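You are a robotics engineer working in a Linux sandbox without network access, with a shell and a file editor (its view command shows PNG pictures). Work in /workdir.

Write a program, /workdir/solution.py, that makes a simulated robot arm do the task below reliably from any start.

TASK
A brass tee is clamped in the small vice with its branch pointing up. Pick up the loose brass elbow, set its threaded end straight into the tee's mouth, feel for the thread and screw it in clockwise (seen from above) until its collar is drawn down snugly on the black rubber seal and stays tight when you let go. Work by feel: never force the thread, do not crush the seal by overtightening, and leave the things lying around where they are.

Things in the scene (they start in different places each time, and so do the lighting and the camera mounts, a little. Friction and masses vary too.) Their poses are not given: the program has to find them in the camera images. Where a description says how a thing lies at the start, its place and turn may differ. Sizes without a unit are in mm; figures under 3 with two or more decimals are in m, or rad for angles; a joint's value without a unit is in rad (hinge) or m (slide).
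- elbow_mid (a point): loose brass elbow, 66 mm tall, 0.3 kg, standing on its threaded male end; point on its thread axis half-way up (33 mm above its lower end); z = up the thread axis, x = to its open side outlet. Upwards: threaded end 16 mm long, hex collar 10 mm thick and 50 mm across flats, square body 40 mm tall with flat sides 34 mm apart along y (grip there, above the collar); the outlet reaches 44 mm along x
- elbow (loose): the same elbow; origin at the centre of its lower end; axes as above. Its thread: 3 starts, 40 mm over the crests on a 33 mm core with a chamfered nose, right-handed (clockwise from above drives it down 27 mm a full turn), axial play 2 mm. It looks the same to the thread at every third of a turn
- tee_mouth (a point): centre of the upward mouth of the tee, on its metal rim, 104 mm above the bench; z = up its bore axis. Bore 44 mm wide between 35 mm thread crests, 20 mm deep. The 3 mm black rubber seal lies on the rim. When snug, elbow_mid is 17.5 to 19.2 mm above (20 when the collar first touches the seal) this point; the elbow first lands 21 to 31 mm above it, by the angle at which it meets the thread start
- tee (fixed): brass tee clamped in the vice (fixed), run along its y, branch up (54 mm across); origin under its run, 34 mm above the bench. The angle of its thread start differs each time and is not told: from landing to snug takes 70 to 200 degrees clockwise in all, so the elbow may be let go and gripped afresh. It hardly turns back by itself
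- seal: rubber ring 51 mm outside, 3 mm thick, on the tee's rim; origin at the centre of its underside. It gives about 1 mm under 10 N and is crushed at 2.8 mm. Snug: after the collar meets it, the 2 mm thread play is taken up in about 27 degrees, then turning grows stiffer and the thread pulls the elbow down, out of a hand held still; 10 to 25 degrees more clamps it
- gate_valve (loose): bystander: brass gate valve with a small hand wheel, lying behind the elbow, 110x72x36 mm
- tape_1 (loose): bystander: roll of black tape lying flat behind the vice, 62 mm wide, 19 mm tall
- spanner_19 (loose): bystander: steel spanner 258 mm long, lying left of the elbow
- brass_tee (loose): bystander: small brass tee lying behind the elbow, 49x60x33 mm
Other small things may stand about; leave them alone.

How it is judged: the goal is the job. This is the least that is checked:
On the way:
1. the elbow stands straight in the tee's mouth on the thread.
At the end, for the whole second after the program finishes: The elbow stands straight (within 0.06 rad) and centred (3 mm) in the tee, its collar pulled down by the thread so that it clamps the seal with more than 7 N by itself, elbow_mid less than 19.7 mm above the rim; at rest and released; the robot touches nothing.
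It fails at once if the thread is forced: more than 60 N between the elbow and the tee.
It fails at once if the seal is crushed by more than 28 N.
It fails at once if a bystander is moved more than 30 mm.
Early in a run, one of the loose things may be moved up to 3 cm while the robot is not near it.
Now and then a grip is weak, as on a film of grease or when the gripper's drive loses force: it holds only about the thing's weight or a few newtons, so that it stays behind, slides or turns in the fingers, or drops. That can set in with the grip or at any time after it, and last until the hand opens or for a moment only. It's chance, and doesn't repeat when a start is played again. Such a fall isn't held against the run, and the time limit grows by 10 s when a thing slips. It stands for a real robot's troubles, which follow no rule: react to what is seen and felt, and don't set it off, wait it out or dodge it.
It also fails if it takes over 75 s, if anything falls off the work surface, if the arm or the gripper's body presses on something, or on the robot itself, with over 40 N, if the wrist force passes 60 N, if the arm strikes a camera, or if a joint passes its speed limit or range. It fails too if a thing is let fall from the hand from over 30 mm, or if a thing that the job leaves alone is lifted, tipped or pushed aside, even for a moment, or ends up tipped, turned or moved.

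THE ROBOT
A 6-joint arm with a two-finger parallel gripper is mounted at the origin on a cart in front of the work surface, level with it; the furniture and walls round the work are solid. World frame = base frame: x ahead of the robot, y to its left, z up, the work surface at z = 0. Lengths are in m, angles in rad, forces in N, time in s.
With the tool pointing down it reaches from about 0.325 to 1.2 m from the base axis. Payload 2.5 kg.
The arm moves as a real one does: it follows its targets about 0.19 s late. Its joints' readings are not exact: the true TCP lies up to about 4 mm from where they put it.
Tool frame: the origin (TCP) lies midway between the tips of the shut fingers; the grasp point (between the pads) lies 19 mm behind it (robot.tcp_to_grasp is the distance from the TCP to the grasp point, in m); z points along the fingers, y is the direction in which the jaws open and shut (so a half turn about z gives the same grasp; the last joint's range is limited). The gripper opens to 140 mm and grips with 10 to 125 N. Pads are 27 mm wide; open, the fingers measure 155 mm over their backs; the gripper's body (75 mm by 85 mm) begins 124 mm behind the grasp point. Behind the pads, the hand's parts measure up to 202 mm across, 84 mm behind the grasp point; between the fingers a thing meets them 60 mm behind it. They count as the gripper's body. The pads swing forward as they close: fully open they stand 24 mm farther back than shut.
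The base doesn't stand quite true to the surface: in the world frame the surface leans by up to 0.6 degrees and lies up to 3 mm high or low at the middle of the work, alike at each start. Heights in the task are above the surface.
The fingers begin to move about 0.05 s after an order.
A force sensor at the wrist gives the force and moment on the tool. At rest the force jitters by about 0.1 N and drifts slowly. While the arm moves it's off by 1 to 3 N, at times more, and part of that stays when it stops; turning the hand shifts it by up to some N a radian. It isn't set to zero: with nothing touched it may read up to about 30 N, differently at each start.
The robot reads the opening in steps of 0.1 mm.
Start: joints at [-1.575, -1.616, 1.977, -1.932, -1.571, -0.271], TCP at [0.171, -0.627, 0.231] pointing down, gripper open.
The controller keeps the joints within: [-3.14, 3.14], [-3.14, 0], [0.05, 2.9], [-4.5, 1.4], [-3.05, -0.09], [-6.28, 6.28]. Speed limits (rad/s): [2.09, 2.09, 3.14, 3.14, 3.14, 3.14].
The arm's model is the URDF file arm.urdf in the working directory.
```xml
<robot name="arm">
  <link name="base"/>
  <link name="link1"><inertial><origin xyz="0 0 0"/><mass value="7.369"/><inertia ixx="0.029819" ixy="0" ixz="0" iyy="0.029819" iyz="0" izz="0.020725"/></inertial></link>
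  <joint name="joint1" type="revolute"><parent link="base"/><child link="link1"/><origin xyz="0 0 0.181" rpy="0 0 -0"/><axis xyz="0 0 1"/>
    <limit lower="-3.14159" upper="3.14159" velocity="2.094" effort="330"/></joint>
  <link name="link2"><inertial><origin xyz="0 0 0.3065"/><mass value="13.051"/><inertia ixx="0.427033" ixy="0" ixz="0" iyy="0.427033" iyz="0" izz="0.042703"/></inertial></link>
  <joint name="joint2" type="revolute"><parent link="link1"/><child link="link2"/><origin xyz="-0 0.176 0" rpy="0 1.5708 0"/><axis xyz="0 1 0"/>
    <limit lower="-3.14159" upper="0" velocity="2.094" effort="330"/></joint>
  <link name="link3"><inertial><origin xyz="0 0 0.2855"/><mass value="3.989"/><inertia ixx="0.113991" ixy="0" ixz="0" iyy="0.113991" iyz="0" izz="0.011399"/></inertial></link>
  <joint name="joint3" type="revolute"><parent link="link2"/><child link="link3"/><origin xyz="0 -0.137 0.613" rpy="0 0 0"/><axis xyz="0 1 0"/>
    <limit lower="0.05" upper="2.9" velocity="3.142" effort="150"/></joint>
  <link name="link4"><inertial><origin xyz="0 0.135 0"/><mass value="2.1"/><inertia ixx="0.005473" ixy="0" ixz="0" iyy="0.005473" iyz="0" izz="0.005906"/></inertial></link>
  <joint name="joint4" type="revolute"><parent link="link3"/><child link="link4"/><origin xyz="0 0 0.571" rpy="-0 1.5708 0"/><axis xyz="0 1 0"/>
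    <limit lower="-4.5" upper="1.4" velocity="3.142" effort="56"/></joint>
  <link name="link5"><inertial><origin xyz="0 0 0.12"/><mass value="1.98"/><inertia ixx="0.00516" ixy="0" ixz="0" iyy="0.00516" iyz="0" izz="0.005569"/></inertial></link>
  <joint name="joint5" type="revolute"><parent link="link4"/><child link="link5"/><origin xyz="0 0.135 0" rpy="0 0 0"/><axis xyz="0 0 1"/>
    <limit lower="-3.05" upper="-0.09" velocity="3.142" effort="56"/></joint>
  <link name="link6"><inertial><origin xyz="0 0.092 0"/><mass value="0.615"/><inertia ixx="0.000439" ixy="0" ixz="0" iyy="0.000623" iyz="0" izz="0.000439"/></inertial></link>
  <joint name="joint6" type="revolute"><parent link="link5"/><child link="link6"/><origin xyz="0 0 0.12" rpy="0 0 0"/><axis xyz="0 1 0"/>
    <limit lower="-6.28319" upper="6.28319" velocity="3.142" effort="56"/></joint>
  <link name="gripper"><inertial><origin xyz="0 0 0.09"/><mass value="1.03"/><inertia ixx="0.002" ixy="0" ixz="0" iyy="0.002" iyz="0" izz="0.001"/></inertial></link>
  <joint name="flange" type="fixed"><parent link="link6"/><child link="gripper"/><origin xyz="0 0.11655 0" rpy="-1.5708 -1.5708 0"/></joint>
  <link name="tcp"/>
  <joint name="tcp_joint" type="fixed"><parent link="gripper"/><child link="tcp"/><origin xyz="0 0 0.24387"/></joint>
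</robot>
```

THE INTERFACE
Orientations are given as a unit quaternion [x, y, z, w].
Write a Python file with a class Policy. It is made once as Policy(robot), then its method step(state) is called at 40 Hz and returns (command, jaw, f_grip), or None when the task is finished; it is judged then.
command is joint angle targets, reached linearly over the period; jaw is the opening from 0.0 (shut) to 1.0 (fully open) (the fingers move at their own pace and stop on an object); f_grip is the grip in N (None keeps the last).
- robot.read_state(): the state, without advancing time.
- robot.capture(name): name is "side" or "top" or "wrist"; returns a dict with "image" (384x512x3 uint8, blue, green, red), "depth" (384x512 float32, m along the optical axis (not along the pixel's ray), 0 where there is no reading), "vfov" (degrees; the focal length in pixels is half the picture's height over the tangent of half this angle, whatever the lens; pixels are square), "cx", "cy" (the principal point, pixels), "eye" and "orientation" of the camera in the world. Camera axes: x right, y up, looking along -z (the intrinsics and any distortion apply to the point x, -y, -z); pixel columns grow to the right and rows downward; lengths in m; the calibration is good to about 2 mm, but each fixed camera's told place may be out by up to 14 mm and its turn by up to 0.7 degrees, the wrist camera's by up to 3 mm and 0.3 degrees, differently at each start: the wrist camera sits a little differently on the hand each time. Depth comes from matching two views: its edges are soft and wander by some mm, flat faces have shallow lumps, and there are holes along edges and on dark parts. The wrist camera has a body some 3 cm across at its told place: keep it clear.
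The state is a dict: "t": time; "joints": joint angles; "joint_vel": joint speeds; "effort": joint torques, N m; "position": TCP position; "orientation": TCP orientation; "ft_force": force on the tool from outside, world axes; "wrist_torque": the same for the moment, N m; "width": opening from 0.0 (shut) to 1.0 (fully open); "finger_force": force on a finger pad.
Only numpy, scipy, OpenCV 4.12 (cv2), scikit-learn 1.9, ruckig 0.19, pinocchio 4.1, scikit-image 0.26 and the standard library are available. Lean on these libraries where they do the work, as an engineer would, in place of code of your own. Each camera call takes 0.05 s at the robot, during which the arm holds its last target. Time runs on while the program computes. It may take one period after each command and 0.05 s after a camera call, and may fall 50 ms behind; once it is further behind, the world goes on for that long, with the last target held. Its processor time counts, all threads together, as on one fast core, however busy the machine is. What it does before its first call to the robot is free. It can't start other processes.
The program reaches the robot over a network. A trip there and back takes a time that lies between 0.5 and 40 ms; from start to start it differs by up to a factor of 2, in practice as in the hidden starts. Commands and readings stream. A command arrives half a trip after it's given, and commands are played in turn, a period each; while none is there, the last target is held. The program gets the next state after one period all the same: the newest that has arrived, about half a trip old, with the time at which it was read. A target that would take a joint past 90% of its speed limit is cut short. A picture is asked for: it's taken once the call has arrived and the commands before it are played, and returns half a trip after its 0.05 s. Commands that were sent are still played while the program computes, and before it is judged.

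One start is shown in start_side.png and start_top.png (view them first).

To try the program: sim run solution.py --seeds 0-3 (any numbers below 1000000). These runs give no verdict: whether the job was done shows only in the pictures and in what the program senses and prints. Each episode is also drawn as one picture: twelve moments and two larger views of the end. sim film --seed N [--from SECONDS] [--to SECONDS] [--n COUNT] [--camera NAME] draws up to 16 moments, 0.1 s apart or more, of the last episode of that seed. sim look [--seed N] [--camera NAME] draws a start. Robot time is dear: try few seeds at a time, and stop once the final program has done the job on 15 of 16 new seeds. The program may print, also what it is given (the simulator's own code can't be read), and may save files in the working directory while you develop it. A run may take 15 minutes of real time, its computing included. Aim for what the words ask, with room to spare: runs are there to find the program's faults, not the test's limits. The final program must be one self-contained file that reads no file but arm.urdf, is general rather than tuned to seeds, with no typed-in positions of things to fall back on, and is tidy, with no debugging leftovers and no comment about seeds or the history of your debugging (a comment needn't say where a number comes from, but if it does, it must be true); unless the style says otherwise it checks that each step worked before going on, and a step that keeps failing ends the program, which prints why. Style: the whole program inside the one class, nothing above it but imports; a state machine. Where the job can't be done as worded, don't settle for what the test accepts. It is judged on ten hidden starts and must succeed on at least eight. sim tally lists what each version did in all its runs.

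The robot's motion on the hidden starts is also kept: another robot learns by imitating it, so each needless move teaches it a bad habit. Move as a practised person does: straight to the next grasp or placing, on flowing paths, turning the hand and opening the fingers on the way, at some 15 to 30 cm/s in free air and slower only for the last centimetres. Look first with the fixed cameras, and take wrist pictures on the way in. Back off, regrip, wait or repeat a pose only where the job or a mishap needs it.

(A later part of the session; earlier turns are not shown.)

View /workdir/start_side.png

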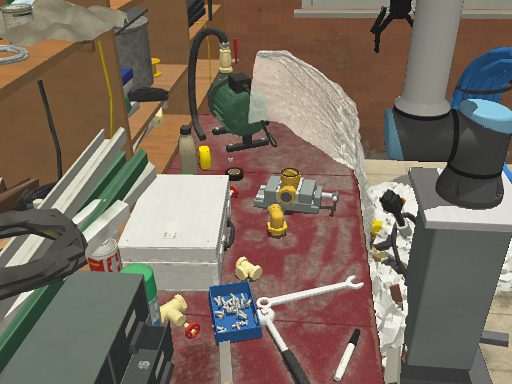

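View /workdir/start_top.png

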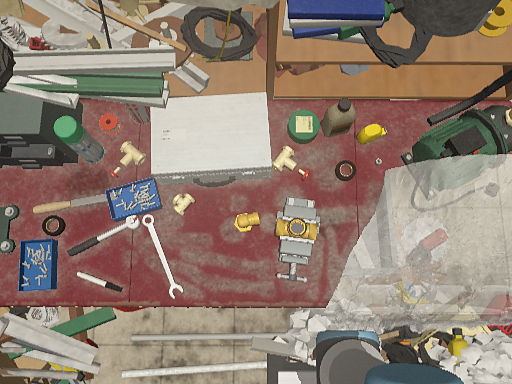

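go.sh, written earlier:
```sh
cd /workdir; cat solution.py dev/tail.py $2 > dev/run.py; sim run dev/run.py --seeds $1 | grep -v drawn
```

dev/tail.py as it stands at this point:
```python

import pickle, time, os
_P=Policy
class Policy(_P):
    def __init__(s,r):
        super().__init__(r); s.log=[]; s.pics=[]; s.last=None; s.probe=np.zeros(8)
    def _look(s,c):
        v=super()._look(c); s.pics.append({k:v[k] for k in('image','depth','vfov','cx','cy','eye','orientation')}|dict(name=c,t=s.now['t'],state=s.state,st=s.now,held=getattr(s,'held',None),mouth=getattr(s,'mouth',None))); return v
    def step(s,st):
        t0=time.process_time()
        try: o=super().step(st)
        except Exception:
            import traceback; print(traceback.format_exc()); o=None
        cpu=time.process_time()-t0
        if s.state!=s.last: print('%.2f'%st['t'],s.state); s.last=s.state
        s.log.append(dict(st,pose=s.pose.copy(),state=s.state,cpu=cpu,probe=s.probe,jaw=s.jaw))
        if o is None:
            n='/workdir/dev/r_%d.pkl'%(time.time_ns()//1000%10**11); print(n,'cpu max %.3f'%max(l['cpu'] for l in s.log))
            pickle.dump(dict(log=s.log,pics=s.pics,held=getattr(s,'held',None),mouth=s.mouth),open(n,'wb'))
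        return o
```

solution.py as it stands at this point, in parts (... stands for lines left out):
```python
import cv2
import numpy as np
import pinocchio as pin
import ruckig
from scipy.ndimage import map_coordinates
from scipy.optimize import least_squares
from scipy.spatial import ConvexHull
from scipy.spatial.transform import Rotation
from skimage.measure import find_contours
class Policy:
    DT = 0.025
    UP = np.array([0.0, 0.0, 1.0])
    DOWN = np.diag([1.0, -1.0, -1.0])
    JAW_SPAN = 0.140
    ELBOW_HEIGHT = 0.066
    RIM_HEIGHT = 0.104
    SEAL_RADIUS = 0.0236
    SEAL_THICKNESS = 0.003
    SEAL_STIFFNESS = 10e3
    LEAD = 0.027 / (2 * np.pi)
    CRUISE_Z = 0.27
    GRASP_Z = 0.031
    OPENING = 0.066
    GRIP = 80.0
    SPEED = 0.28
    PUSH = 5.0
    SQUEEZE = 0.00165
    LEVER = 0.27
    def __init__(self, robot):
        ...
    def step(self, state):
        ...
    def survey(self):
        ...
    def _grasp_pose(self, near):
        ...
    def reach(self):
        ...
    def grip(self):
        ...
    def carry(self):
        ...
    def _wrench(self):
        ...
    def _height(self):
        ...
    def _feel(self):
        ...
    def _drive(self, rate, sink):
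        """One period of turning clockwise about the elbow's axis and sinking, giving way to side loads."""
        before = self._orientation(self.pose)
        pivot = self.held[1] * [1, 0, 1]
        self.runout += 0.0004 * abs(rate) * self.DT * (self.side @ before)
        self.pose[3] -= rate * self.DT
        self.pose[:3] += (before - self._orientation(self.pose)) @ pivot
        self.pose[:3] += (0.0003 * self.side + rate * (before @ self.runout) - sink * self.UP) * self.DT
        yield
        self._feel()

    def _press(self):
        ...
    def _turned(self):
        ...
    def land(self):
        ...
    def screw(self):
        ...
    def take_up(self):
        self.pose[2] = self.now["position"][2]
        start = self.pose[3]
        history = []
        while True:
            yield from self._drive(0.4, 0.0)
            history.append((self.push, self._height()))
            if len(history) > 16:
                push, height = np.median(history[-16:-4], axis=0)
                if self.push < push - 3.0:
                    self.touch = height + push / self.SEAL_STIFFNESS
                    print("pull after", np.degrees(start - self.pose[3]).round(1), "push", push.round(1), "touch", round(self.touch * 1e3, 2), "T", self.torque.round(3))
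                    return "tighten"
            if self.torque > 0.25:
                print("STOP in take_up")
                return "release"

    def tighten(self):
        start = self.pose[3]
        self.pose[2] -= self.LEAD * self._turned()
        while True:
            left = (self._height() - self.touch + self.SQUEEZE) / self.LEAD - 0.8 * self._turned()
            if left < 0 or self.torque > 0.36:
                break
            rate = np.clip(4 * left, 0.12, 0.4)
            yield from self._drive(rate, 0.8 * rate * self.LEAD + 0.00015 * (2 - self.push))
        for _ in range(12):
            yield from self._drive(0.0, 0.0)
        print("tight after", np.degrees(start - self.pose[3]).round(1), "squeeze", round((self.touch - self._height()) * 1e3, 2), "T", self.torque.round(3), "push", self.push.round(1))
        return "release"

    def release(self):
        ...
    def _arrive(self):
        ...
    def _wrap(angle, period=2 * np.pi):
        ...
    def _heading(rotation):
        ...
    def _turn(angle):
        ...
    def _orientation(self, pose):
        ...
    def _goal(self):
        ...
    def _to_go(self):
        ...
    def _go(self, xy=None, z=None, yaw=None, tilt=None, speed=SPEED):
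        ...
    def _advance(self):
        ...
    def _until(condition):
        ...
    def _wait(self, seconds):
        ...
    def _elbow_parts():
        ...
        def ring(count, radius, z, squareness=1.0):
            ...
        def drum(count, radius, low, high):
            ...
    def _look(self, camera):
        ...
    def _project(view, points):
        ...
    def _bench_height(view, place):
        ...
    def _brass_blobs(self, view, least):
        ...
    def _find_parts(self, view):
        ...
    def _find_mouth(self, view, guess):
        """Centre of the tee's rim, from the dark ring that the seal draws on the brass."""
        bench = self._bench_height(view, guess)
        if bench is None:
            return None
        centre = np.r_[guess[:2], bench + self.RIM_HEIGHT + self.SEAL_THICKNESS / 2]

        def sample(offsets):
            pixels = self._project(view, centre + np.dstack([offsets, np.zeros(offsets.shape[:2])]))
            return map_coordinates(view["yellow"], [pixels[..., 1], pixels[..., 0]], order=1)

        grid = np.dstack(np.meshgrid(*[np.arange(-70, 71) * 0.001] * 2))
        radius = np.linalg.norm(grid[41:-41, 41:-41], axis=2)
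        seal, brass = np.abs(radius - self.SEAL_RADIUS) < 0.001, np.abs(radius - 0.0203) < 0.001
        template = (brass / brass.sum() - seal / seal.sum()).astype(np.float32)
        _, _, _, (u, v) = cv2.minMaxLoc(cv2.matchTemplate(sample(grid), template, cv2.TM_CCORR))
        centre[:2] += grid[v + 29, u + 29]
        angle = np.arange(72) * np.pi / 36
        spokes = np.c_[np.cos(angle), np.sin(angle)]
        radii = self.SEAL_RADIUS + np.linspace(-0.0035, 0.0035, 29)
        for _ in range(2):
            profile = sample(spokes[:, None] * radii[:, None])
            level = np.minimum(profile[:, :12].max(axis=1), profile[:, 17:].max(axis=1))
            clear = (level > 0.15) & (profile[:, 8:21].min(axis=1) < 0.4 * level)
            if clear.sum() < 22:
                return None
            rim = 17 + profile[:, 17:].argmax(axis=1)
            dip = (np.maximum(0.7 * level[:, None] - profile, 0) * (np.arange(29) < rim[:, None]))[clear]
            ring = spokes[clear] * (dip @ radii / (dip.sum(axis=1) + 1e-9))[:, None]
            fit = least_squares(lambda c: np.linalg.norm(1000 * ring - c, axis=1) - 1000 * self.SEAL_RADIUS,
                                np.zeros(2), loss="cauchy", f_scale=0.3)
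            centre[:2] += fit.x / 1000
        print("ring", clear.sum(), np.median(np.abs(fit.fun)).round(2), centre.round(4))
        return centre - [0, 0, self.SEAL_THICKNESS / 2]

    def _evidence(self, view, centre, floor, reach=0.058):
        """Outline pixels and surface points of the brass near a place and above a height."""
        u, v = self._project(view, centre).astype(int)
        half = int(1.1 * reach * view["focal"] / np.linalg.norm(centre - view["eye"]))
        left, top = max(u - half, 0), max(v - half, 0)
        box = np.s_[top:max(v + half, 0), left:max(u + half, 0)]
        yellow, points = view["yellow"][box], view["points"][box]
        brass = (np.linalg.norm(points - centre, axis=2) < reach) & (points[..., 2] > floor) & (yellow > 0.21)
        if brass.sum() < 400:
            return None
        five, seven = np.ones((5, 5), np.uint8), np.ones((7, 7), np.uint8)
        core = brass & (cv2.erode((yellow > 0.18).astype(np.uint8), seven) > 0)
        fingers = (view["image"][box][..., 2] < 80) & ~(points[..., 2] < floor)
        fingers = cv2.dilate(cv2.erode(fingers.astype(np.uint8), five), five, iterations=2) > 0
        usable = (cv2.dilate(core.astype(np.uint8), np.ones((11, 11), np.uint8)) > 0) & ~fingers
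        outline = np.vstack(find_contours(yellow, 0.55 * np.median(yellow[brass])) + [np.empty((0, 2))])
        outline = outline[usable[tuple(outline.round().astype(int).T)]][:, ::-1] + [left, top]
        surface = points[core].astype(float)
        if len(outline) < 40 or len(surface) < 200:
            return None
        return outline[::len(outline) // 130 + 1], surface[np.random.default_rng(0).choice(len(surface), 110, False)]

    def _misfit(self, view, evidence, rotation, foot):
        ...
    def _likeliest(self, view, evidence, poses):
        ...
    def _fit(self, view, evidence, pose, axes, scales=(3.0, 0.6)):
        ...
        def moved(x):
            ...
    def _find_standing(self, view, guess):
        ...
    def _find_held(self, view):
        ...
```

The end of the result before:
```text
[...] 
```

```bash
cd /workdir; mv dev/r_*.pkl dev/old; cat > solution.py <<'E'
from collections import Counter

import cv2
import numpy as np
import pinocchio as pin
import ruckig
from scipy.ndimage import map_coordinates
from scipy.optimize import least_squares
from scipy.spatial import ConvexHull
from scipy.spatial.transform import Rotation
from skimage.measure import find_contours


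class Policy:
    """Screws the loose elbow into the tee.

    A state machine: each state is a generator that yields once per control period and
    returns the name of the next state, or None to end. A run without mishap goes

        survey, reach, approach, grip, carry, align, land, screw, take_up, tighten, release

    and search, step_back, lift_clear, regrip and ease_off deal with what goes wrong.

    The hand's pose is [x, y, z, yaw, tilt about the jaw axis]. The elbow's pose is
    (rotation, centre of its lower end): `elbow` in the world, `held` in the tool frame.
    Units are m, rad, N and s.
    """

    DT = 0.025
    MAX_TRIES = 6               # entries into any one state
    UP = np.array([0.0, 0.0, 1.0])
    DOWN = np.diag([1.0, -1.0, -1.0])

    # The parts
    ELBOW_HEIGHT = 0.066
    ELBOW_WEIGHT = 3.0
    ELBOW_CENTRE = np.array([0.008, 0.0, 0.04])
    RIM_HEIGHT = 0.104
    SEAL_RADIUS = 0.0236        # to the middle of the rubber
    SEAL_THICKNESS = 0.003
    SEAL_STIFFNESS = 10e3
    LEAD = 0.027 / (2 * np.pi)  # descent per radian

    # The hand
    JAW_SPAN = 0.140
    JAW_LOOKING = 0.090
    JAW_CLEAR = 0.058
    GRIP = 80.0
    GRASP_HEIGHT = 0.033        # fingertips above the elbow's lower end
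    LEVER = 0.27                # force sensor to thread
    WRIST_END = 6.1
    SPEED = 0.28
    CRUISE_HEIGHT = 0.27

    # Screwing; heights are those of the elbow's middle above the rim
    HIGHEST_LANDING = 0.0325
    NEAR_SEAL = 0.023
    FAST_TURN = 1.1
    SLOW_TURN = 0.4
    PUSH = 5.0                  # keeps the elbow on the thread's flank
    SQUEEZE = 0.0017            # of the seal, when snug
    TORQUE_DRAWING = 0.15       # more than turning on the unclamped seal takes
    TORQUE_LEAST, TORQUE_SNUG, TORQUE_MOST = 0.20, 0.27, 0.34
    TORQUE_RISE = 0.7           # per radian, while the thread clamps the seal

    def __init__(self, robot):
        cv2.setNumThreads(1)
        self.robot = robot
        self.model = pin.buildModelFromUrdf("arm.urdf")
        self.data = self.model.createData()
        self.tcp = self.model.getFrameId("tcp")
        self.parts = self._elbow_parts()
        self.faces = [np.unique(ConvexHull(p).equations.round(6), axis=0) for p in self.parts]
        self.strokes = []
        self.jaw = self.JAW_SPAN
        self.q = self.mount = self.elbow = self.held = self.mouth = self.touch = None
        self.slipped = False
        self.trouble = ""
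        self.tries = Counter()
        self.state = "survey"
        self.activity = self.survey()

    def step(self, state):
        self.now = state
        self.position = np.array(state["position"])
        self.rotation = Rotation.from_quat(state["orientation"]).as_matrix()
        self.width = state["width"] * self.JAW_SPAN
        if self.q is None:
            self.q = np.array(state["joints"])
            self.pose = np.r_[self.position, self._heading(self.rotation), 0.0]
        while self.state:
            try:
                next(self.activity)
            except StopIteration as ended:
                self._enter(ended.value)
            else:
                self._advance()
                return self.q.copy(), self.jaw / self.JAW_SPAN, self.GRIP
        return None

    def _enter(self, state):
        self.tries[state] += 1
        if self.tries[state] > self.MAX_TRIES:
            print(f"Giving up, '{state}' keeps failing: {self.trouble}.")
            state = None
        self.state = state
        self.activity = state and getattr(self, state)()

    def _mishap(self, trouble, remedy):
        self.trouble = trouble
        print(f"{self.now['t']:.1f} s, {self.state}: {trouble}.")
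        return remedy

    # ------------------------------------------------------------------ states: the job

    def survey(self):
        """Find both parts roughly with the fixed cameras."""
        if self.mount is None:
            view = self._look("wrist")
            self.mount = self.rotation.T @ view["axes"], self.rotation.T @ (view["eye"] - self.position)
        for camera in ("top", "side"):
            elbow, mouth = self._find_parts(self._look(camera))
            self.elbow = self.elbow or elbow
            self.mouth = mouth if self.mouth is None else self.mouth
            if self.elbow and self.mouth is not None:
                return "reach"
            yield
        return self._mishap("the elbow or the tee is not to be seen", "survey")

    def reach(self):
        """Travel to above the elbow, turning and narrowing the hand on the way."""
        grasp = self._grasp_pose(self._bearing(self.elbow[1]))
        distance = np.linalg.norm(grasp[:2] - self.pose[:2])
        if distance > 0.45:
            self._go(z=self.CRUISE_HEIGHT)
        self._go(xy=grasp[:2], yaw=grasp[3], tilt=0.0)
        yield from self._until(lambda: self._to_go() < 0.45)
        self.jaw = self.JAW_LOOKING
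        yield from self._until(lambda: self._to_go() < 0.20)
        self._go(z=grasp[2] + 0.085, speed=0.2)
        yield from self._until(lambda: self._to_go() < 0.02)
        return "approach"

    def approach(self):
        """Correct the grasp from a wrist picture and come down round the elbow's flats."""
        found = yield from self._find_standing(self._look("wrist"), self.elbow[1])
        if not found:
            return self._mishap("the elbow is not standing where it was seen", "search")
        self.elbow = found
        grasp = self._grasp_pose(self._goal()[3])
        self._go(xy=grasp[:2], yaw=grasp[3], tilt=0.0)
        yield from self._until(lambda: self._to_go() < 0.012 and abs(grasp[3] - self.pose[3]) < 0.25)
        self.jaw = self.JAW_CLEAR
        self._go(z=grasp[2], speed=0.13)
        yield from self._arrive()
        return "grip"

    def grip(self):
        yield from self._close()
        if self._gripping():
            return "carry"
        yield from self._open()
        if self.tries["grip"] % 2:
            return self._mishap("the grip did not take", "grip")
        self._go(z=self.pose[2] + 0.085)
        yield from self._arrive()
        return self._mishap("the grip did not take again", "search")

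    def carry(self):
        """Lift the elbow and carry it over the tee, the camera leading so that it sees the mouth."""
        floor = self.pose[2]
        self._go(z=self.mouth[2] + self.GRASP_HEIGHT + 0.035)
        yield from self._until(lambda: self.pose[2] > floor + 0.055)
        bearing = self._bearing(self.pose)
        bearing += 2 * np.pi * np.round((self.pose[3] - bearing) / (2 * np.pi))
        if not self._empty():
            self._go(xy=self.mouth[:2], yaw=np.clip(self.pose[3], bearing - 0.5, bearing + 0.9), speed=0.22)
            yield from self._until(lambda: self._to_go() < 0.04 or self._empty())
        if self._empty():
            return self._mishap("the elbow slipped out of the hand", "search")
        return "align"

    def align(self):
        """See the mouth and the held elbow in one picture, and bring the elbow upright just above it."""
        view = self._look("wrist")
        if self.state_before != "lift_clear":
            mouth = self._find_mouth(view, self.mouth)
            if mouth is None:
                return self._mishap("the seal is not to be seen", "step_back")
            self.mouth = mouth
            yield
        held = yield from self._find_held(view)
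        if not held:
            return self._mishap("the elbow is not to be seen in the hand", "search" if self._empty() else "step_back")
        self.slipped |= self._shift(held) > 0.004
        self.held = held
        axis = held[0][:, 2]
        goal = np.r_[self._goal()[:4], np.arctan2(axis[0], -axis[2])]
        goal[:3] = self.mouth + 0.005 * self.UP - self._orientation(goal) @ held[1]
        self._go(xy=goal[:2], tilt=goal[4])
        yield from self._until(lambda: self._to_go() < 0.015)
        self._go(z=goal[2], speed=0.06)
        yield from self._until(lambda: abs(self.pose[2] - goal[2]) < 0.0003 and self._to_go() < 0.0003)
        return "land"

    def land(self):
        """Lower the elbow until the thread carries it, and see that it stands straight in the mouth."""
        samples = []
        while (self._height() > 0.0365 or len(samples) < 6) and not self._empty():
            samples.append(self._wrench())
            self.pose[2] -= 0.006 * self.DT
            yield
            if self._wrench()[2] < samples[0][2] - 8.0:
                samples = samples[:1]
                break
        self._tare(np.median(samples[-8:] or [self._wrench()], axis=0))
        while self.push < 2.0 and self._height() > 0.017 and not self._empty():
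            yield from self._drive(0.0, 0.006)
        self.pose[2] = self.position[2] + 0.0003
        if self._empty():
            return self._mishap("the elbow slipped out of the hand", "search")
        yield
        held = yield from self._find_held(self._look("wrist"))
        if held and self._shift(held) > 0.0025:
            self.held, self.slipped = held, True
        print("landed", round(self._height() * 1e3, 2))
        if not self._in_mouth(self._carried()):
            return self._mishap("the elbow did not land on the thread", "lift_clear")
        if self.slipped or not self._gripping():
            return self._mishap("the elbow has slipped in the fingers", "regrip")
        return "screw"

    def screw(self):
        """Turn the elbow down the thread under a light push until its collar is felt on the seal."""
        rate = 0.0
        while True:
            room = (self._height() - self.NEAR_SEAL) / self.LEAD - self._turn_owed()
            rate = min(rate + 2.5 * self.DT, np.clip(self.SLOW_TURN + 4 * room, self.SLOW_TURN, self.FAST_TURN))
            yield from self._drive(rate, rate * self.LEAD + self._press(self.PUSH))
            if self._needs_regrip():
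                return self._mishap("the grip is loose or the wrist is wound up", "regrip")
            if self._height() > self.NEAR_SEAL + 0.002:
                if self.torque > self.TORQUE_LEAST:
                    return self._mishap("the thread binds", "ease_off")
            elif self.torque > self.TORQUE_DRAWING:
                return "tighten"
            elif self._height() < self.NEAR_SEAL and self.push > self.PUSH + 2.5 and rate >= self.SLOW_TURN:
                return "take_up"

    def take_up(self):
        """Turn through the thread's play at one height until the thread pulls the elbow down.

        Until then the seal alone bears the push, which tells the height at which the collar met it.
        """
        self.pose[2] = self.position[2]
        start, history = self.pose[3], []
        while self.torque < self.TORQUE_DRAWING:
            yield from self._drive(self.SLOW_TURN, 0.0)
            if self._needs_regrip():
                return self._mishap("the grip is loose or the wrist is wound up", "regrip")
            history.append((self.push, self._height()))
            if len(history) > 16:
                push, height = np.median(history[-16:-4], axis=0)
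                if push < 2.0 or start - self.pose[3] > 0.8:
                    return self._mishap("the collar is not on the seal yet", "screw")
                if self.push < push - 3.0:
                    self.touch = height + push / self.SEAL_STIFFNESS
                    print("pull after", np.degrees(start - self.pose[3]).round(1), "push", push.round(1), "touch", round(self.touch * 1e3, 2), "T", self.torque.round(3))
                    break
        return "tighten"

    def tighten(self):
        """Follow the thread down until the seal is squeezed enough, with the torque as a second opinion."""
        start = self.pose[3]
        self.pose[2] -= 0.8 * self.LEAD * self._turn_owed() * (self.touch is not None)
        while (left := self._turn_left() - self._turn_owed()) > 0:
            rate = np.clip(4 * left, 0.1, self.SLOW_TURN)
            yield from self._drive(rate, 0.8 * rate * self.LEAD + self._press(2.0))
            if self._needs_regrip() or start - self.pose[3] > 0.7:
                return self._mishap("the elbow does not come tight", "regrip")
        reached = self.torque
        for _ in range(10):
            yield from self._drive(0.0, 0.0)
            reached = max(reached, self.torque)
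        print("tight after", np.degrees(start - self.pose[3]).round(1), "squeeze", self.touch and round((self.touch - self._height()) * 1e3, 2), "T", reached.round(3), "push", self.push.round(1))
        if reached < self.TORQUE_LEAST - 0.02:
            self.touch = None
            return self._mishap("the torque fell away", "screw")
        return "release"

    def release(self):
        """Let go, withdraw, and see that the elbow sits down on the seal."""
        self.elbow = self._carried()
        yield from self._open()
        self._go(z=self.pose[2] + 0.07, speed=0.2)
        yield from self._arrive()
        found = yield from self._find_in_mouth(self._look("wrist"))
        if not found:
            return self._mishap("the elbow is not to be seen in the tee", "search")
        height = found[1][2] - self.mouth[2] + self.ELBOW_HEIGHT / 2
        if height > 0.0205:
            return self._mishap("the collar stands above the seal", "regrip")
        print(f"The elbow is snug; by the camera its middle is {1000 * height:.1f} mm above the rim.")
        return None

    # ------------------------------------------------------------------ states: remedies

    def search(self):
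        """Find the elbow again after it was lost."""
        self.strokes = []
        self.slipped = False
        self.jaw = self.JAW_LOOKING
        self._go(z=max(self.pose[2], self.mouth[2] + 0.075 * (self._near_mouth(self.pose) < 0.12)), tilt=0.0)
        yield from self._arrive()
        yield from self._wait(0.5)
        view = self._look("wrist")
        if self._near_mouth(self.pose) < 0.12:
            found = yield from self._find_in_mouth(view, any_turn=True)
            if found:
                self.elbow = found
                return "regrip"
        found = yield from self._find_standing(view, np.r_[self.pose[:2], self.mouth[2] - self.RIM_HEIGHT])
        if found:
            self.elbow = found
            return "approach" if np.linalg.norm(found[1][:2] - self.pose[:2]) < 0.03 else "reach"
        for camera in ("top", "side"):
            found, _ = self._find_parts(self._look(camera))
            if found:
                self.elbow = found
                return "reach"
        return self._mishap("the elbow is not standing anywhere in view", "search")

    def step_back(self):
        """Hold the elbow beside the tee, where the camera has a clear view of both."""
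        if self._empty():
            return "search"
        facing = self._goal()[3]
        distance = 0.06 + 0.01 * self.tries["step_back"]
        self._go(z=self.mouth[2] + self.GRASP_HEIGHT + 0.05)
        self._go(xy=self.mouth[:2] - distance * np.array([np.cos(facing), np.sin(facing)]))
        yield from self._arrive()
        return "align"

    def lift_clear(self):
        """Lift the elbow off the mouth for another try; if that missed too, look at the mouth afresh."""
        self._go(z=self.pose[2] + max(0.048 - self._height(), 0.01), speed=0.08)
        yield from self._arrive()
        return "align" if self.tries["lift_clear"] % 2 else "step_back"

    def regrip(self):
        """Let go of the elbow as it stands in the tee and grip it afresh, with the wrist unwound."""
        if self.jaw == 0.0:
            self.elbow = self._carried()
            yield from self._open()
        found = yield from self._find_in_mouth(self._look("wrist"), any_turn=True)
        if not found:
            return self._mishap("the elbow is not to be seen in the tee", "search")
        self.elbow = found
        grasp = self._grasp_pose(self.pose[3])
        to_turn = (found[1][2] - self.mouth[2] + self.ELBOW_HEIGHT / 2 - 0.015) / self.LEAD
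        if self.q[5] + self.pose[3] - grasp[3] + to_turn > self.WRIST_END - 0.2:
            grasp[3] += np.pi
        if abs(grasp[3] - self.pose[3]) > 0.35 or self._near_mouth(self.pose) > 0.02:
            self._go(z=max(self.pose[2], grasp[2] + 0.045))
            yield from self._until(lambda: self.pose[2] > grasp[2] + 0.04)
        self.jaw = self.JAW_CLEAR
        self._go(xy=grasp[:2], yaw=grasp[3], tilt=0.0)
        yield from self._until(lambda: self._to_go() < 0.008 and abs(grasp[3] - self.pose[3]) < 0.2)
        self._go(z=grasp[2], speed=0.1)
        yield from self._arrive()
        samples = []
        for _ in range(6):
            yield
            samples.append(self._wrench())
        self._tare(np.median(samples, axis=0) + np.r_[0, 0, self.ELBOW_WEIGHT, 0, 0, 0])
        yield from self._close()
        self._feel()
        for _ in range(12):
            yield from self._drive(0.0, self._press(self.PUSH))
        return "screw" if self._gripping() else self._mishap("the grip did not take", "regrip")

    def ease_off(self):
        """Turn back a little to free a thread that binds."""
        for _ in range(40):
            yield from self._drive(-self.SLOW_TURN, -self.SLOW_TURN * self.LEAD + self._press(self.PUSH))
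        return "screw"

    # ------------------------------------------------------------------ the hand and what it holds

    def _grasp_pose(self, near):
        """The pose that grips the elbow's flats, of the two the one whose yaw is closer to `near`."""
        rotation, foot = self.elbow
        yaw = near + self._wrap(self._heading(rotation) - near, np.pi)
        return np.r_[foot + self.GRASP_HEIGHT * self.UP, yaw, 0.0]

    def _bearing(self, place):
        return np.arctan2(self.mouth[1] - place[1], self.mouth[0] - place[0])

    def _near_mouth(self, place):
        return np.linalg.norm(place[:2] - self.mouth[:2])

    def _close(self):
        self.jaw = 0.0
        end = self.now["t"] + 0.6
        yield from self._until(lambda: self._gripping() or self.now["t"] > end)
        yield from self._wait(0.1)
        rotation, foot = self.elbow
        facing = np.sign(self.rotation[:, 0] @ rotation[:, 0])
        self.held = np.diag([facing, -facing, -1.0]), self.rotation.T @ (foot - self.position)
        self.slipped, self.touch = False, None

    def _open(self):
        self.jaw = self.JAW_CLEAR
        end = self.now["t"] + 0.6
        yield from self._until(lambda: self.width > self.JAW_CLEAR - 0.01 or self.now["t"] > end)

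    def _gripping(self):
        return 0.028 < self.width < 0.0355 and self.now["finger_force"] > 0.4 * self.GRIP

    def _empty(self):
        return self.width < 0.022

    def _needs_regrip(self):
        return not self._gripping() or self.q[5] > self.WRIST_END or self._height() < 0.0135

    def _carried(self):
        """The elbow's pose in the world, going by the hand."""
        return self.rotation @ self.held[0], self.position + self.rotation @ self.held[1]

    def _height(self):
        return self._carried()[1][2] - self.mouth[2] + self.ELBOW_HEIGHT / 2

    def _shift(self, held):
        return np.linalg.norm(held[1] - self.held[1])

    def _in_mouth(self, pose, slack=0.004):
        rotation, foot = pose
        height = foot[2] - self.mouth[2] + self.ELBOW_HEIGHT / 2
        return 0.015 < height < self.HIGHEST_LANDING and self._near_mouth(foot) < slack and rotation[2, 2] > 0.99

    # ------------------------------------------------------------------ working by feel

    def _wrench(self):
        """Force and moment in tool axes, in which the sensor's offset stays put."""
        return np.r_[self.now["ft_force"] @ self.rotation, self.now["wrist_torque"] @ self.rotation]

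    def _tare(self, wrench):
        self.bias = wrench
        self.push = self.torque = 0.0
        self.runout = np.zeros(3)
        self._feel()

    def _feel(self):
        """Update the push along the thread, the torque about it and the side load (from the quieter moment)."""
        force, moment = (self._wrench() - self.bias).reshape(2, 3) @ self.rotation.T
        self.push += 0.5 * (force[2] - self.push)
        self.torque += 0.35 * (moment[2] - self.torque)
        self.side = np.array([-moment[1], moment[0], 0.0]) / self.LEVER
        self.probe = np.r_[force, moment, self.side[:2]]

    def _press(self, push):
        """The sinking speed that brings the push to the given value."""
        return 0.00015 * (push - self.push)

    def _drive(self, rate, sink):
        """One period of turning clockwise about the elbow's axis and sinking, giving way to side loads.

        `runout` learns the sideways travel per radian that an error in the held pose calls for.
        """
        before = self._orientation(self.pose)
        pivot = self.held[1] * [1, 0, 1]
        self.runout += 0.0004 * rate * self.DT * (self.side @ before)
        self.pose[3] -= rate * self.DT
        self.pose[:3] += (before - self._orientation(self.pose)) @ pivot
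        self.pose[:3] += (0.0003 * self.side + rate * (before @ self.runout) - sink * self.UP) * self.DT
        yield
        self._feel()

    def _turn_owed(self):
        """The clockwise turn that is commanded but that the lagging arm has not made yet."""
        return self._wrap(self._heading(self.rotation) - self.pose[3])

    def _turn_left(self):
        """The turn still needed to be snug: by the seal's squeeze within torque bounds, or else by torque alone."""
        least, snug, most = (np.array([self.TORQUE_LEAST, self.TORQUE_SNUG, self.TORQUE_MOST])
                             - self.torque) / self.TORQUE_RISE
        if self.touch is None:
            return snug
        return np.clip((self._height() - self.touch + self.SQUEEZE) / (0.8 * self.LEAD), least, most)

    # ------------------------------------------------------------------ free motion

    @staticmethod
    def _wrap(angle, period=2 * np.pi):
        return (angle + period / 2) % period - period / 2

    @staticmethod
    def _heading(rotation):
        return np.arctan2(rotation[1, 0], rotation[0, 0])

    def _turn(self, angle):
        return pin.exp3(angle * self.UP)

    def _orientation(self, pose):
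        return self._turn(pose[3]) @ self.DOWN @ pin.exp3(np.array([0.0, pose[4], 0.0]))

    def _goal(self):
        return self.pose + sum(stroke["span"] * (1 - stroke["done"]) for stroke in self.strokes)

    def _to_go(self):
        return np.linalg.norm((self._goal() - self.pose)[:2])

    def _go(self, xy=None, z=None, yaw=None, tilt=None, speed=SPEED):
        """Start a straight, jerk-limited stroke. Strokes under way add up, which rounds the corners."""
        goal, span = self._goal(), np.zeros(5)
        for axes, value in ((np.s_[:2], xy), (2, z), (3, yaw), (4, tilt)):
            if value is not None:
                span[axes] = value - goal[axes]
        length = max(np.linalg.norm(span[:3]), 0.16 * np.linalg.norm(span[3:]), 1e-4)
        limits, path = ruckig.InputParameter(1), ruckig.Trajectory(1)
        limits.current_position, limits.target_position = [0.0], [1.0]
        limits.max_velocity = [speed / length]
        limits.max_acceleration = [0.7 / length]
        limits.max_jerk = [3.0 / length]
        ruckig.Ruckig(1).calculate(limits, path)
        self.strokes.append({"span": span, "path": path, "time": 0.0, "done": 0.0})

    def _advance(self):
        """Move the target pose along the strokes and solve for its joint angles."""
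        for stroke in self.strokes:
            stroke["time"] += self.DT
            done = stroke["path"].at_time(min(stroke["time"], stroke["path"].duration))[0][0]
            self.pose += stroke["span"] * (done - stroke["done"])
            stroke["done"] = done
        self.strokes = [stroke for stroke in self.strokes if stroke["time"] < stroke["path"].duration]
        rotation = self._orientation(self.pose)
        for _ in range(3):
            jacobian = pin.computeFrameJacobian(self.model, self.data, self.q, self.tcp, pin.LOCAL_WORLD_ALIGNED)
            frame = pin.updateFramePlacement(self.model, self.data, self.tcp)
            error = np.r_[self.pose[:3] - frame.translation, pin.log3(rotation @ frame.rotation.T)]
            self.q += np.linalg.solve(jacobian, error)

    @staticmethod
    def _until(condition):
        while not condition():
            yield

    def _wait(self, seconds):
        end = self.now["t"] + seconds
        yield from self._until(lambda: self.now["t"] >= end)

    def _arrive(self):
        yield from self._until(lambda: not self.strokes)
        end = self.now["t"] + 0.5
        yield from self._until(lambda: np.linalg.norm(self.pose[:3] - self.position) < 0.0015 or self.now["t"] > end)

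    # ------------------------------------------------------------------ pictures

    def _look(self, camera):
        """A picture with its world points and colour measures that shadows hardly change."""
        view = dict(self.robot.capture(camera))
        depth = view["depth"]
        rows, columns = depth.shape
        view["focal"] = rows / 2 / np.tan(np.radians(view["vfov"]) / 2)
        view["axes"] = Rotation.from_quat(view["orientation"]).as_matrix() @ self.DOWN
        right = ((np.arange(columns) - view["cx"]) / view["focal"]).astype(np.float32)
        down = ((np.arange(rows) - view["cy"]) / view["focal"]).astype(np.float32)
        local = cv2.merge([depth * right, depth * down[:, None], depth])
        view["points"] = cv2.transform(local, np.c_[view["axes"], view["eye"]])
        view["points"][depth <= 0] = np.nan
        blue, green, red = (channel.astype(np.float32) for channel in cv2.split(view["image"]))
        lit = cv2.blur(red, (3, 3)) > 45
        view["yellow"] = lit * (green - blue) / (red + 10)
        view["red"] = lit * (red - green) / (red + 10)
        return view

    @staticmethod
    def _project(view, points):
        local = (points - view["eye"]) @ view["axes"]
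        return local[..., :2] / local[..., 2:] * view["focal"] + [view["cx"], view["cy"]]

    @staticmethod
    def _bench_height(view, place):
        """Height of the bench under a place, from a plane through the bare red bench round it."""
        points = view["points"][::4, ::4][view["red"][::4, ::4] > 0.2] - np.r_[place[:2], 0]
        points = points[(np.abs(points[:, 2]) < 0.04) & (np.hypot(*points[:, :2].T) < 0.17)]
        if len(points) < 30:
            return None
        basis = np.c_[points[:, :2], np.ones(len(points))]
        plane = np.array([0, 0, np.median(points[:, 2])])
        for band in (0.008, 0.003):
            near = np.abs(basis @ plane - points[:, 2]) < band
            plane = np.linalg.lstsq(basis[near], points[near, 2], rcond=None)[0]
        return plane[2]

    @staticmethod
    def _brass_blobs(view, least):
        """The points and the yellowness of each brass-coloured patch at bench level."""
        points = view["points"]
        mask = ((view["yellow"] > least) & (view["red"] > 0.02) & (view["red"] < 0.35)
                & (np.abs(points[..., 2] - 0.06) < 0.09))
        joined = cv2.dilate(mask.astype(np.uint8), np.ones((3, 3), np.uint8))
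        _, labels, boxes, _ = cv2.connectedComponentsWithStats(joined)
        for label in 1 + np.flatnonzero(boxes[1:, cv2.CC_STAT_AREA] > 100):
            x, y, w, h, _ = boxes[label]
            box = np.s_[y:y + h, x:x + w]
            inside = (labels[box] == label) & mask[box]
            if inside.sum() > 60:
                yield points[box][inside].astype(float), np.median(view["yellow"][box][inside])

    @staticmethod
    def _crown(points):
        """Top height of a patch, and the centre and long direction of its upper part."""
        top = np.percentile(points[:, 2], 96)
        upper = points[points[:, 2] > top - 0.016, :2]
        along = np.linalg.eigh(np.cov(upper.T))[1][:, 1]
        return top, upper.mean(axis=0), np.arctan2(along[1], along[0])

    def _find_parts(self, view):
        """The standing elbow and the tee's mouth in a fixed camera's picture, told by colour, height and size."""
        elbows, mouths = [], []
        for points, yellow in self._brass_blobs(view, 0.30):
            centre = points.mean(axis=0)
            bench = self._bench_height(view, centre) if 0.33 < yellow < 0.57 else None
            if bench is None:
                continue
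            top, crown, heading = self._crown(points)
            size = np.linalg.norm(np.ptp(points[:, :2], axis=0))
            if (error := abs(top - bench - self.ELBOW_HEIGHT)) < 0.014 and 0.055 < size < 0.125:
                elbows.append((error, (self._turn(heading), np.r_[centre[:2], bench])))
            if (error := abs(top - bench - self.RIM_HEIGHT)) < 0.014 and 0.06 < size < 0.19:
                mouths.append((error, np.r_[crown, bench + self.RIM_HEIGHT]))
        return [min(found, key=lambda f: f[0])[1] if found else None for found in (elbows, mouths)]

    def _find_mouth(self, view, guess):
        """Centre of the tee's rim, from the dark ring that the seal draws on the brass."""
        bench = self._bench_height(view, guess)
        if bench is None:
            return None
        centre = np.r_[guess[:2], bench + self.RIM_HEIGHT + self.SEAL_THICKNESS / 2]

        def sample(offsets):
            pixels = self._project(view, centre + np.dstack([offsets, np.zeros(offsets.shape[:2])]))
            return map_coordinates(view["yellow"], [pixels[..., 1], pixels[..., 0]], order=1)

        grid = np.dstack(np.meshgrid(*[np.arange(-70, 71) * 0.001] * 2))
        radius = np.linalg.norm(grid[41:-41, 41:-41], axis=2)
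        seal, bore = (np.abs(radius - r) < 0.001 for r in (self.SEAL_RADIUS, self.SEAL_RADIUS - 0.0033))
        template = (bore / bore.sum() - seal / seal.sum()).astype(np.float32)
        u, v = cv2.minMaxLoc(cv2.matchTemplate(sample(grid), template, cv2.TM_CCORR))[3]
        centre[:2] += grid[v + len(template) // 2, u + len(template) // 2]

        angle = np.arange(72) * np.pi / 36
        spokes = np.c_[np.cos(angle), np.sin(angle)]
        radii = self.SEAL_RADIUS + np.linspace(-0.0035, 0.0035, 29)
        for _ in range(2):
            profile = sample(spokes[:, None] * radii[:, None])
            inner, middle, outer = profile[:, :12], profile[:, 8:21], profile[:, 17:]
            level = np.minimum(inner.max(axis=1), outer.max(axis=1))
            clear = (level > 0.15) & (middle.min(axis=1) < 0.4 * level)
            if clear.sum() < 22:
                return None
            within_rim = radii < radii[17:][outer.argmax(axis=1), None]
            dip = (np.maximum(0.7 * level[:, None] - profile, 0) * within_rim)[clear]
            ring = spokes[clear] * (dip @ radii / (dip.sum(axis=1) + 1e-9))[:, None]
            fit = least_squares(lambda c: np.linalg.norm(1000 * ring - c, axis=1) - 1000 * self.SEAL_RADIUS,
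                                np.zeros(2), loss="cauchy", f_scale=0.3)
            centre[:2] += fit.x / 1000
        print("ring", clear.sum(), np.median(np.abs(fit.fun)).round(2), centre.round(4))
        return centre - self.SEAL_THICKNESS / 2 * self.UP

    # ------------------------------------------------------------------ fitting the elbow's shape

    @staticmethod
    def _elbow_parts():
        """The elbow as convex pieces, each a list of corners in the elbow's frame (sizes in mm)."""
        def ring(count, radius, z, roundness=1.0):
            angle = np.arange(count) * 2 * np.pi / count
            unit = np.c_[np.cos(angle), np.sin(angle)]
            return np.c_[radius * np.sign(unit) * np.abs(unit) ** roundness, np.full(count, z)]

        def drum(count, radius, low, high):
            return np.vstack([ring(count, radius, low), ring(count, radius, high)])

        dome = [ring(16, 17 * np.cos(a) ** 0.65, 50.3 + 15.7 * np.sin(a) ** 0.65, 0.65)
                for a in (0.0, 0.35, 0.75, 1.15, 1.5)]
        thread, collar, body = drum(16, 18, 1, 16), drum(6, 28.9, 16, 26), np.vstack([ring(16, 17, 26, 0.65)] + dome)
        outlet = [drum(20, *size)[:, [2, 0, 1]] + [0, 0, 46.3] for size in ((16.5, 0, 31), (18.1, 31, 44))]
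        return [part / 1000 for part in (thread, collar, body, *outlet)]

    def _evidence(self, view, centre, floor, reach=0.058):
        """Outline pixels and surface points of the brass near a place and above a height."""
        u, v = self._project(view, centre).astype(int)
        half = int(1.1 * reach * view["focal"] / np.linalg.norm(centre - view["eye"]))
        left, top = max(u - half, 0), max(v - half, 0)
        box = np.s_[top:max(v + half, 0), left:max(u + half, 0)]
        yellow, points = view["yellow"][box], view["points"][box]
        brass = (np.linalg.norm(points - centre, axis=2) < reach) & (points[..., 2] > floor) & (yellow > 0.21)
        if brass.sum() < 400:
            return None
        five, seven, eleven = (np.ones((n, n), np.uint8) for n in (5, 7, 11))
        core = brass & (cv2.erode((yellow > 0.18).astype(np.uint8), seven) > 0)
        fingers = (view["image"][box][..., 2] < 80) & ~(points[..., 2] < floor)
        fingers = cv2.dilate(cv2.erode(fingers.astype(np.uint8), five), five, iterations=2) > 0
        usable = (cv2.dilate(core.astype(np.uint8), eleven) > 0) & ~fingers
        outline = np.vstack(find_contours(yellow, 0.55 * np.median(yellow[brass])) + [np.empty((0, 2))])
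        outline = outline[usable[tuple(outline.round().astype(int).T)]][:, ::-1] + [left, top]
        surface = points[core].astype(float)
        if len(outline) < 30 or len(surface) < 200:
            return None
        return outline[::len(outline) // 130 + 1], np.random.default_rng(0).choice(surface, 110, replace=False)

    def _misfit(self, view, evidence, rotation, foot):
        """Signed distances, in about pixels, of the evidence from an elbow at the given pose."""
        outline, surface = evidence
        local = (surface - foot) @ rotation
        edges, depths = [], []
        for corners, faces in zip(self.parts, self.faces):
            pixels = self._project(view, corners @ rotation.T + foot)
            hull = pixels[cv2.convexHull(pixels.astype(np.float32), returnPoints=False)[:, 0]]
            sides = np.diff(hull, axis=0, append=hull[:1])
            normals = sides[:, ::-1] * [1, -1] / np.hypot(*sides.T)[:, None]
            edges.append((normals @ outline.T - (hull * normals).sum(axis=1)[:, None]).max(axis=0))
            depths.append((faces[:, :3] @ local.T + faces[:, 3:]).max(axis=0))
        return np.r_[np.min(edges, axis=0) - 0.25, 600 * np.min(depths, axis=0)]

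    def _fit(self, view, evidence, guesses, axes, scales=(3.0, 0.6)):
        """Refine the place of the likeliest guess and its turn about the given axes.

        Returns the pose and the share of the evidence that it explains; yields to spread the work.
        """
        rotation, foot = min(guesses, key=lambda pose: np.log1p(self._misfit(view, evidence, *pose) ** 2 / 9).sum())
        pivot = foot + rotation @ self.ELBOW_CENTRE
        axes = np.reshape(axes, (-1, 3))
        start = np.full(3 + len(axes), 10.0)  # not zero: the solver sizes its first step by the start

        def moved(x):
            turned = pin.exp3((x - start)[3:] @ axes / 30) @ rotation
            return turned, pivot + (x - start)[:3] / 1000 - turned @ self.ELBOW_CENTRE

        x = start
        for scale in scales:
            yield
            fit = least_squares(lambda x: self._misfit(view, evidence, *moved(x)), x,
                                loss="cauchy", f_scale=scale, max_nfev=7, ftol=3e-3)
            x = fit.x
        return moved(x), np.mean(np.abs(fit.fun) < 1.2)

    def _find_standing(self, view, guess):
        """The elbow standing on the bench, nearest to a place."""
        crowns = [self._crown(points) for points, _ in self._brass_blobs(view, 0.22) if len(points) > 600]
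        crowns = [crown for crown in crowns if abs(crown[0] - guess[2] - self.ELBOW_HEIGHT) < 0.025]
        if not crowns:
            return None
        top, crown, heading = min(crowns, key=lambda crown: np.linalg.norm(crown[1] - guess[:2]))
        under = np.r_[crown, top - self.ELBOW_HEIGHT]
        evidence = self._evidence(view, under + 0.04 * self.UP, under[2] + 0.012)
        if not evidence:
            return None
        guesses = [(turn, under - 0.015 * turn[:, 0]) for turn in map(self._turn, (heading, heading + np.pi))]
        pose, share = yield from self._fit(view, evidence, guesses, [self.UP])
        print("standing", pose[1].round(4), round(self._heading(pose[0]), 2), round(share, 2))
        return pose if share > 0.7 else None

    def _find_in_mouth(self, view, any_turn=False):
        """The elbow standing in the tee."""
        evidence = self._evidence(view, self.mouth + 0.03 * self.UP, self.mouth[2] + 0.005)
        if not evidence:
            return None
        top, crown, heading = self._crown(evidence[1])
        foot = np.r_[self.mouth[:2], top - self.ELBOW_HEIGHT + 0.001]
        headings = self._heading(self.elbow[0]) + np.arange(18) * np.pi / 9
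        guesses = [(self._turn(heading), foot) for heading in headings]
        pose, share = yield from self._fit(view, evidence, guesses, [self.UP])
        print("in mouth", ((pose[1] - self.mouth) * 1e3).round(1), round(share, 2))
        return pose if share > 0.6 and self._in_mouth(pose, slack=0.01) else None

    def _find_held(self, view):
        """The elbow in the tool frame. Between the pads it can only have slid and leaned about the jaw axis."""
        hand = view["axes"] @ self.mount[0].T
        tcp = view["eye"] - hand @ self.mount[1]
        rotation, foot = hand @ self.held[0], tcp + hand @ self.held[1]
        evidence = self._evidence(view, foot + rotation @ self.ELBOW_CENTRE, self.mouth[2] + 0.005)
        if not evidence:
            return None
        guesses = [(turn @ rotation, tcp + turn @ (foot - tcp) + slide * hand[:, 2])
                   for turn in (pin.exp3(lean * hand[:, 1]) for lean in (0.0, -0.3, 0.3))
                   for slide in (-0.008, 0.0, 0.008, 0.016, 0.024)]
        (turned, foot), share = yield from self._fit(view, evidence, guesses, [hand[:, 1]])
        lean = np.linalg.norm(pin.log3(turned @ rotation.T))
        if lean < 0.05:
            unleaned = rotation, foot + (turned - rotation) @ self.ELBOW_CENTRE
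            (turned, foot), share = yield from self._fit(view, evidence, [unleaned], [], scales=(0.6,))
        print("held", (self.held[1] * 1e3).round(1), "->", (hand.T @ (foot - tcp) * 1e3).round(1), "lean", round(lean, 3), round(share, 2), self.held[0][0, 0].round())
        return (hand.T @ turned, hand.T @ (foot - tcp)) if share > 0.6 else None
E
python - <<'E'
s=open('/workdir/solution.py').read()
s=s.replace('''        if self.state_before != "lift_clear":
''','''        if self._near_mouth(self.position) > 0.025:
''').replace(", any_turn=True","").replace(", any_turn=False","")
s=s.replace('''        top, crown, heading = self._crown(evidence[1])
        foot = np.r_[self.mouth[:2], top - self.ELBOW_HEIGHT + 0.001]
        headings = self._heading(self.elbow[0]) + np.arange(18) * np.pi / 9
        guesses = [(self._turn(heading), foot) for heading in headings]
''','''        top, crown, heading = self._crown(evidence[1])
        under = np.r_[crown, top - self.ELBOW_HEIGHT]
        guesses = [(turn, under - 0.013 * turn[:, 0]) for turn in map(self._turn, heading + np.arange(16) * np.pi / 8)]
''')
s=s.replace('''        self.elbow = self._carried()
        yield from self._open()
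        self._go(z=self.pose[2] + 0.07''','''        yield from self._open()
        self._go(z=self.pose[2] + 0.07''').replace('''        if self.jaw == 0.0:
            self.elbow = self._carried()
            yield from self._open()
''','''        yield from self._open()
''').replace('''            found = yield from self._find_in_mouth(view)
            if found:
                self.elbow = found
''','''            if (yield from self._find_in_mouth(view)):
''')
open('/workdir/solution.py','w').write(s)
t=open('/workdir/dev/tail.py').read()
t=t.replace("        super().__init__(r);","""        class R:
            def capture(_,n):
                t=time.process_time(); c=r.capture(n); s.ct.append(round(time.process_time()-t,3)); return c
        s.ct=[]
        super().__init__(R());""").replace("print(n,'cpu max %.3f'%max(l['cpu'] for l in s.log))","print(n,'cpu',[round(l['cpu'],2) for l in s.log if l['cpu']>.06],max(s.ct),'|',' '.join(s.seq))").replace("print('%.2f'%st['t'],s.state);","s.seq.append('%s@%.1f'%(s.state,st['t']));").replace("s.log=[];","s.log=[]; s.seq=[];")
open('/workdir/dev/tail.py','w').write(t)
E
cd dev; bash go.sh 4-11
```

```text
seed 4: ran (18.02 s)
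  peaks (forces smoothed over 0.04 s; joint_speed as a share of its limit): {'wrist_N': 8.97, 'joint_speed': 0.42}
  printed:
    standing [ 0.4745  0.3412 -0.0019] 0.5 0.96
    ring 56 0.09 [0.4805 0.1262 0.1027]
    held [ 0.6  0.1 33.5] -> [ 0.2  0.  34.3] lean 0.036 1.0 -1.0
    held [ 0.2  0.  34.3] -> [ 0.9  0.3 34. ] lean 0.015 0.92 -1.0
    landed 24.71
    pull after 21.8 push 6.0 touch 20.85 T 0.077
    tight after 10.1 squeeze 1.7 T 0.272 push 3.5
    in mouth [ -0.4   0.3 -13.5] 0.9
    The elbow is snug; by the camera its middle is 19.5 mm above the rim.
    /workdir/dev/r_17524405446.pkl cpu [0.22] 0.046 | reach@0.0 approach@4.1 grip@5.7 carry@6.0 align@7.5 land@8.4 screw@10.9 take_up@13.5 tighten@14.5 release@15.4 None@16.7
seed 5: ran (16.37 s)
  peaks (forces smoothed over 0.04 s; joint_speed as a share of its limit): {'wrist_N': 11.97, 'joint_speed': 0.36}
  printed:
    standing [ 0.5035  0.2838 -0.0018] -0.84 0.92
    ring 72 0.09 [0.4951 0.0752 0.1032]
    held [-0.4  0.6 33.7] -> [-0.2  0.9 36.8] lean 0.015 0.93 1.0
    held [-0.2  0.9 36.8] -> [-0.3  0.9 37. ] lean 0.034 0.92 1.0
    landed 32.2
    tight after 6.5 squeeze None T 0.264 push 4.5
    in mouth [ -1.1   2.8 -12.5] 0.88
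    The elbow is snug; by the camera its middle is 20.5 mm above the rim.
    /workdir/dev/r_17526671805.pkl cpu [0.21, 0.1] 0.046 | reach@0.0 approach@3.9 grip@5.5 carry@5.8 align@7.4 land@8.1 screw@9.4 tighten@12.8 release@13.7 None@15.1
seed 6: ran (21.17 s)
  peaks (forces smoothed over 0.04 s; joint_speed as a share of its limit): {'wrist_N': 14.18, 'joint_speed': 0.43}
  printed:
    standing [0.4378 0.2007 0.002 ] 2.74 0.98
    ring 72 0.12 [0.6479 0.0414 0.1081]
    held [-0.7  0.3 33.6] -> [ 0.   0.9 34.2] lean 0.028 0.98 -1.0
    held [ 0.   0.9 34.2] -> [ 0.5  1.  34.2] lean 0.011 0.95 -1.0
    landed 30.2
    tight after 0.0 squeeze None T 0.205 push 5.3
    in mouth [ -0.4   1.  -12.1] 0.87
    13.1 s, release: the collar stands above the seal.
    in mouth [ -0.4   1.  -12. ] 0.85
    pull after 29.8 push 2.5 touch 21.15 T 0.111
    tight after 16.1 squeeze 1.71 T 0.321 push 2.4
    in mouth [  1.4   0.8 -13.9] 0.89
    The elbow is snug; by the camera its middle is 19.1 mm above the rim.
    /workdir/dev/r_17536191397.pkl cpu [0.2, 0.1, 0.11] 0.049 | reach@0.0 approach@3.5 grip@5.3 carry@5.5 align@7.4 land@8.4 screw@10.0 tighten@11.5 release@11.7 regrip@13.1 screw@15.9 take_up@16.0 tighten@17.3 release@18.6 None@19.9
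seed 7: ran (18.57 s, 0.05 s of it while the program computed)
  peaks (forces smoothed over 0.04 s; joint_speed as a share of its limit): {'wrist_N': 11.23, 'joint_speed': 0.37}
  printed:
    standing [0.4895 0.2658 0.0035] 0.79 0.99
    ring 57 0.13 [ 0.4899 -0.0207  0.1083]
    held [ 0.5  0.3 33.6] -> [-0.2 -0.4 35.4] lean 0.042 0.89 -1.0
    held [-0.2 -0.4 35.4] -> [-1.6 -0.1 35.9] lean 0.057 0.79 -1.0
    landed 22.84
    tight after 21.0 squeeze None T 0.268 push 4.7
    in mouth [ -0.9  -0.1 -14.2] 0.82
    The elbow is snug; by the camera its middle is 18.8 mm above the rim.
    /workdir/dev/r_17526735117.pkl cpu [0.18, 0.2, 0.07] 0.049 | reach@0.0 approach@3.9 grip@5.5 carry@5.8 align@7.8 land@8.5 screw@11.3 tighten@14.1 release@15.9 None@17.3
seed 8: ran (19.21 s)
  peaks (forces smoothed over 0.04 s; joint_speed as a share of its limit): {'wrist_N': 8.88, 'joint_speed': 0.48}
  printed:
    standing [4.230e-01 4.517e-01 4.000e-04] 1.54 0.98
    ring 62 0.09 [0.6588 0.049  0.1062]
    held [ 0.3  0.4 33.5] -> [ 0.6 -0.7 33.9] lean 0.031 0.94 -1.0
    held [ 0.6 -0.7 33.9] -> [ 1.1 -0.6 33.5] lean 0.019 0.91 -1.0
    landed 25.61
    tight after 3.4 squeeze None T 0.284 push 2.1
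    in mouth [ -1.5  -0.5 -13. ] 0.89
    The elbow is snug; by the camera its middle is 20.0 mm above the rim.
    /workdir/dev/r_17561730832.pkl cpu [0.24] 0.042 | reach@0.0 approach@4.3 grip@5.9 carry@6.2 align@9.0 land@9.9 screw@12.3 take_up@15.3 tighten@16.0 release@16.6 None@17.9
seed 9: ran (19.01 s)
  peaks (forces smoothed over 0.04 s; joint_speed as a share of its limit): {'wrist_N': 13.1, 'joint_speed': 0.41}
  printed:
    standing [4.821e-01 4.096e-01 4.000e-04] 1.01 0.96
    ring 61 0.1 [0.5627 0.1086 0.1061]
    held [ 0.6  0.3 33.7] -> [-0.2  1.2 33.9] lean 0.029 1.0 -1.0
    held [-0.2  1.2 33.9] -> [ 0.4  1.4 33.6] lean 0.017 0.86 -1.0
    landed 30.28
    tight after 2.6 squeeze None T 0.305 push 1.0
    in mouth [  2.9   0.3 -14. ] 0.92
    The elbow is snug; by the camera its middle is 19.0 mm above the rim.
    /workdir/dev/r_17567842890.pkl cpu [0.09] 0.043 | reach@0.0 approach@4.3 grip@5.6 carry@5.9 align@7.9 land@8.9 screw@10.5 take_up@14.8 tighten@15.9 release@16.4 None@17.7
seed 10: ran (15.12 s, 0.05 s of it while the program computed)
  peaks (forces smoothed over 0.04 s; joint_speed as a share of its limit): {'wrist_N': 9.24, 'joint_speed': 0.42}
  printed:
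    standing [ 4.737e-01  3.582e-01 -1.000e-04] 1.25 0.99
    ring 70 0.1 [0.604  0.0585 0.1056]
    held [ 0.3  0.4 33.5] -> [ 0.2 -2.  34.7] lean 0.019 0.92 -1.0
    held [ 0.2 -2.  34.7] -> [ 0.4 -2.  34.6] lean 0.006 0.91 -1.0
    landed 27.89
    tight after 0.0 squeeze None T 0.215 push 5.8
    in mouth [ -1.   -3.  -13.3] 0.92
    The elbow is snug; by the camera its middle is 19.7 mm above the rim.
    /workdir/dev/r_17556386908.pkl cpu [0.17] 0.038 | reach@0.0 approach@4.2 grip@5.9 carry@6.2 align@8.3 land@9.2 screw@11.1 tighten@12.2 release@12.5 None@13.8
seed 11: ran (20.39 s)
  peaks (forces smoothed over 0.04 s; joint_speed as a share of its limit): {'wrist_N': 14.07, 'joint_speed': 0.38}
  printed:
    standing [0.4815 0.2594 0.    ] 1.86 0.94
    7.4 s, align: the seal is not to be seen.
    ring 48 0.09 [ 0.4718 -0.0187  0.105 ]
    held [-0.1  0.7 33.7] -> [-0.1  1.2 34.7] lean 0.029 0.99 -1.0
    held [-0.1  1.2 34.7] -> [ 0.5  1.1 34.7] lean 0.013 0.81 -1.0
    landed 29.05
    pull after 14.3 push 6.5 touch 20.12 T 0.094
    tight after 11.1 squeeze 1.69 T 0.29 push 2.5
    in mouth [  5.5  -2.1 -14.2] 0.82
    The elbow is snug; by the camera its middle is 18.8 mm above the rim.
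    /workdir/dev/r_17578115827.pkl cpu [0.16] 0.032 | reach@0.0 approach@3.7 grip@5.3 carry@5.5 step_back@7.4 align@8.6 land@10.1 screw@11.9 take_up@16.0 tighten@16.6 release@17.8 None@19.1
8 run
```

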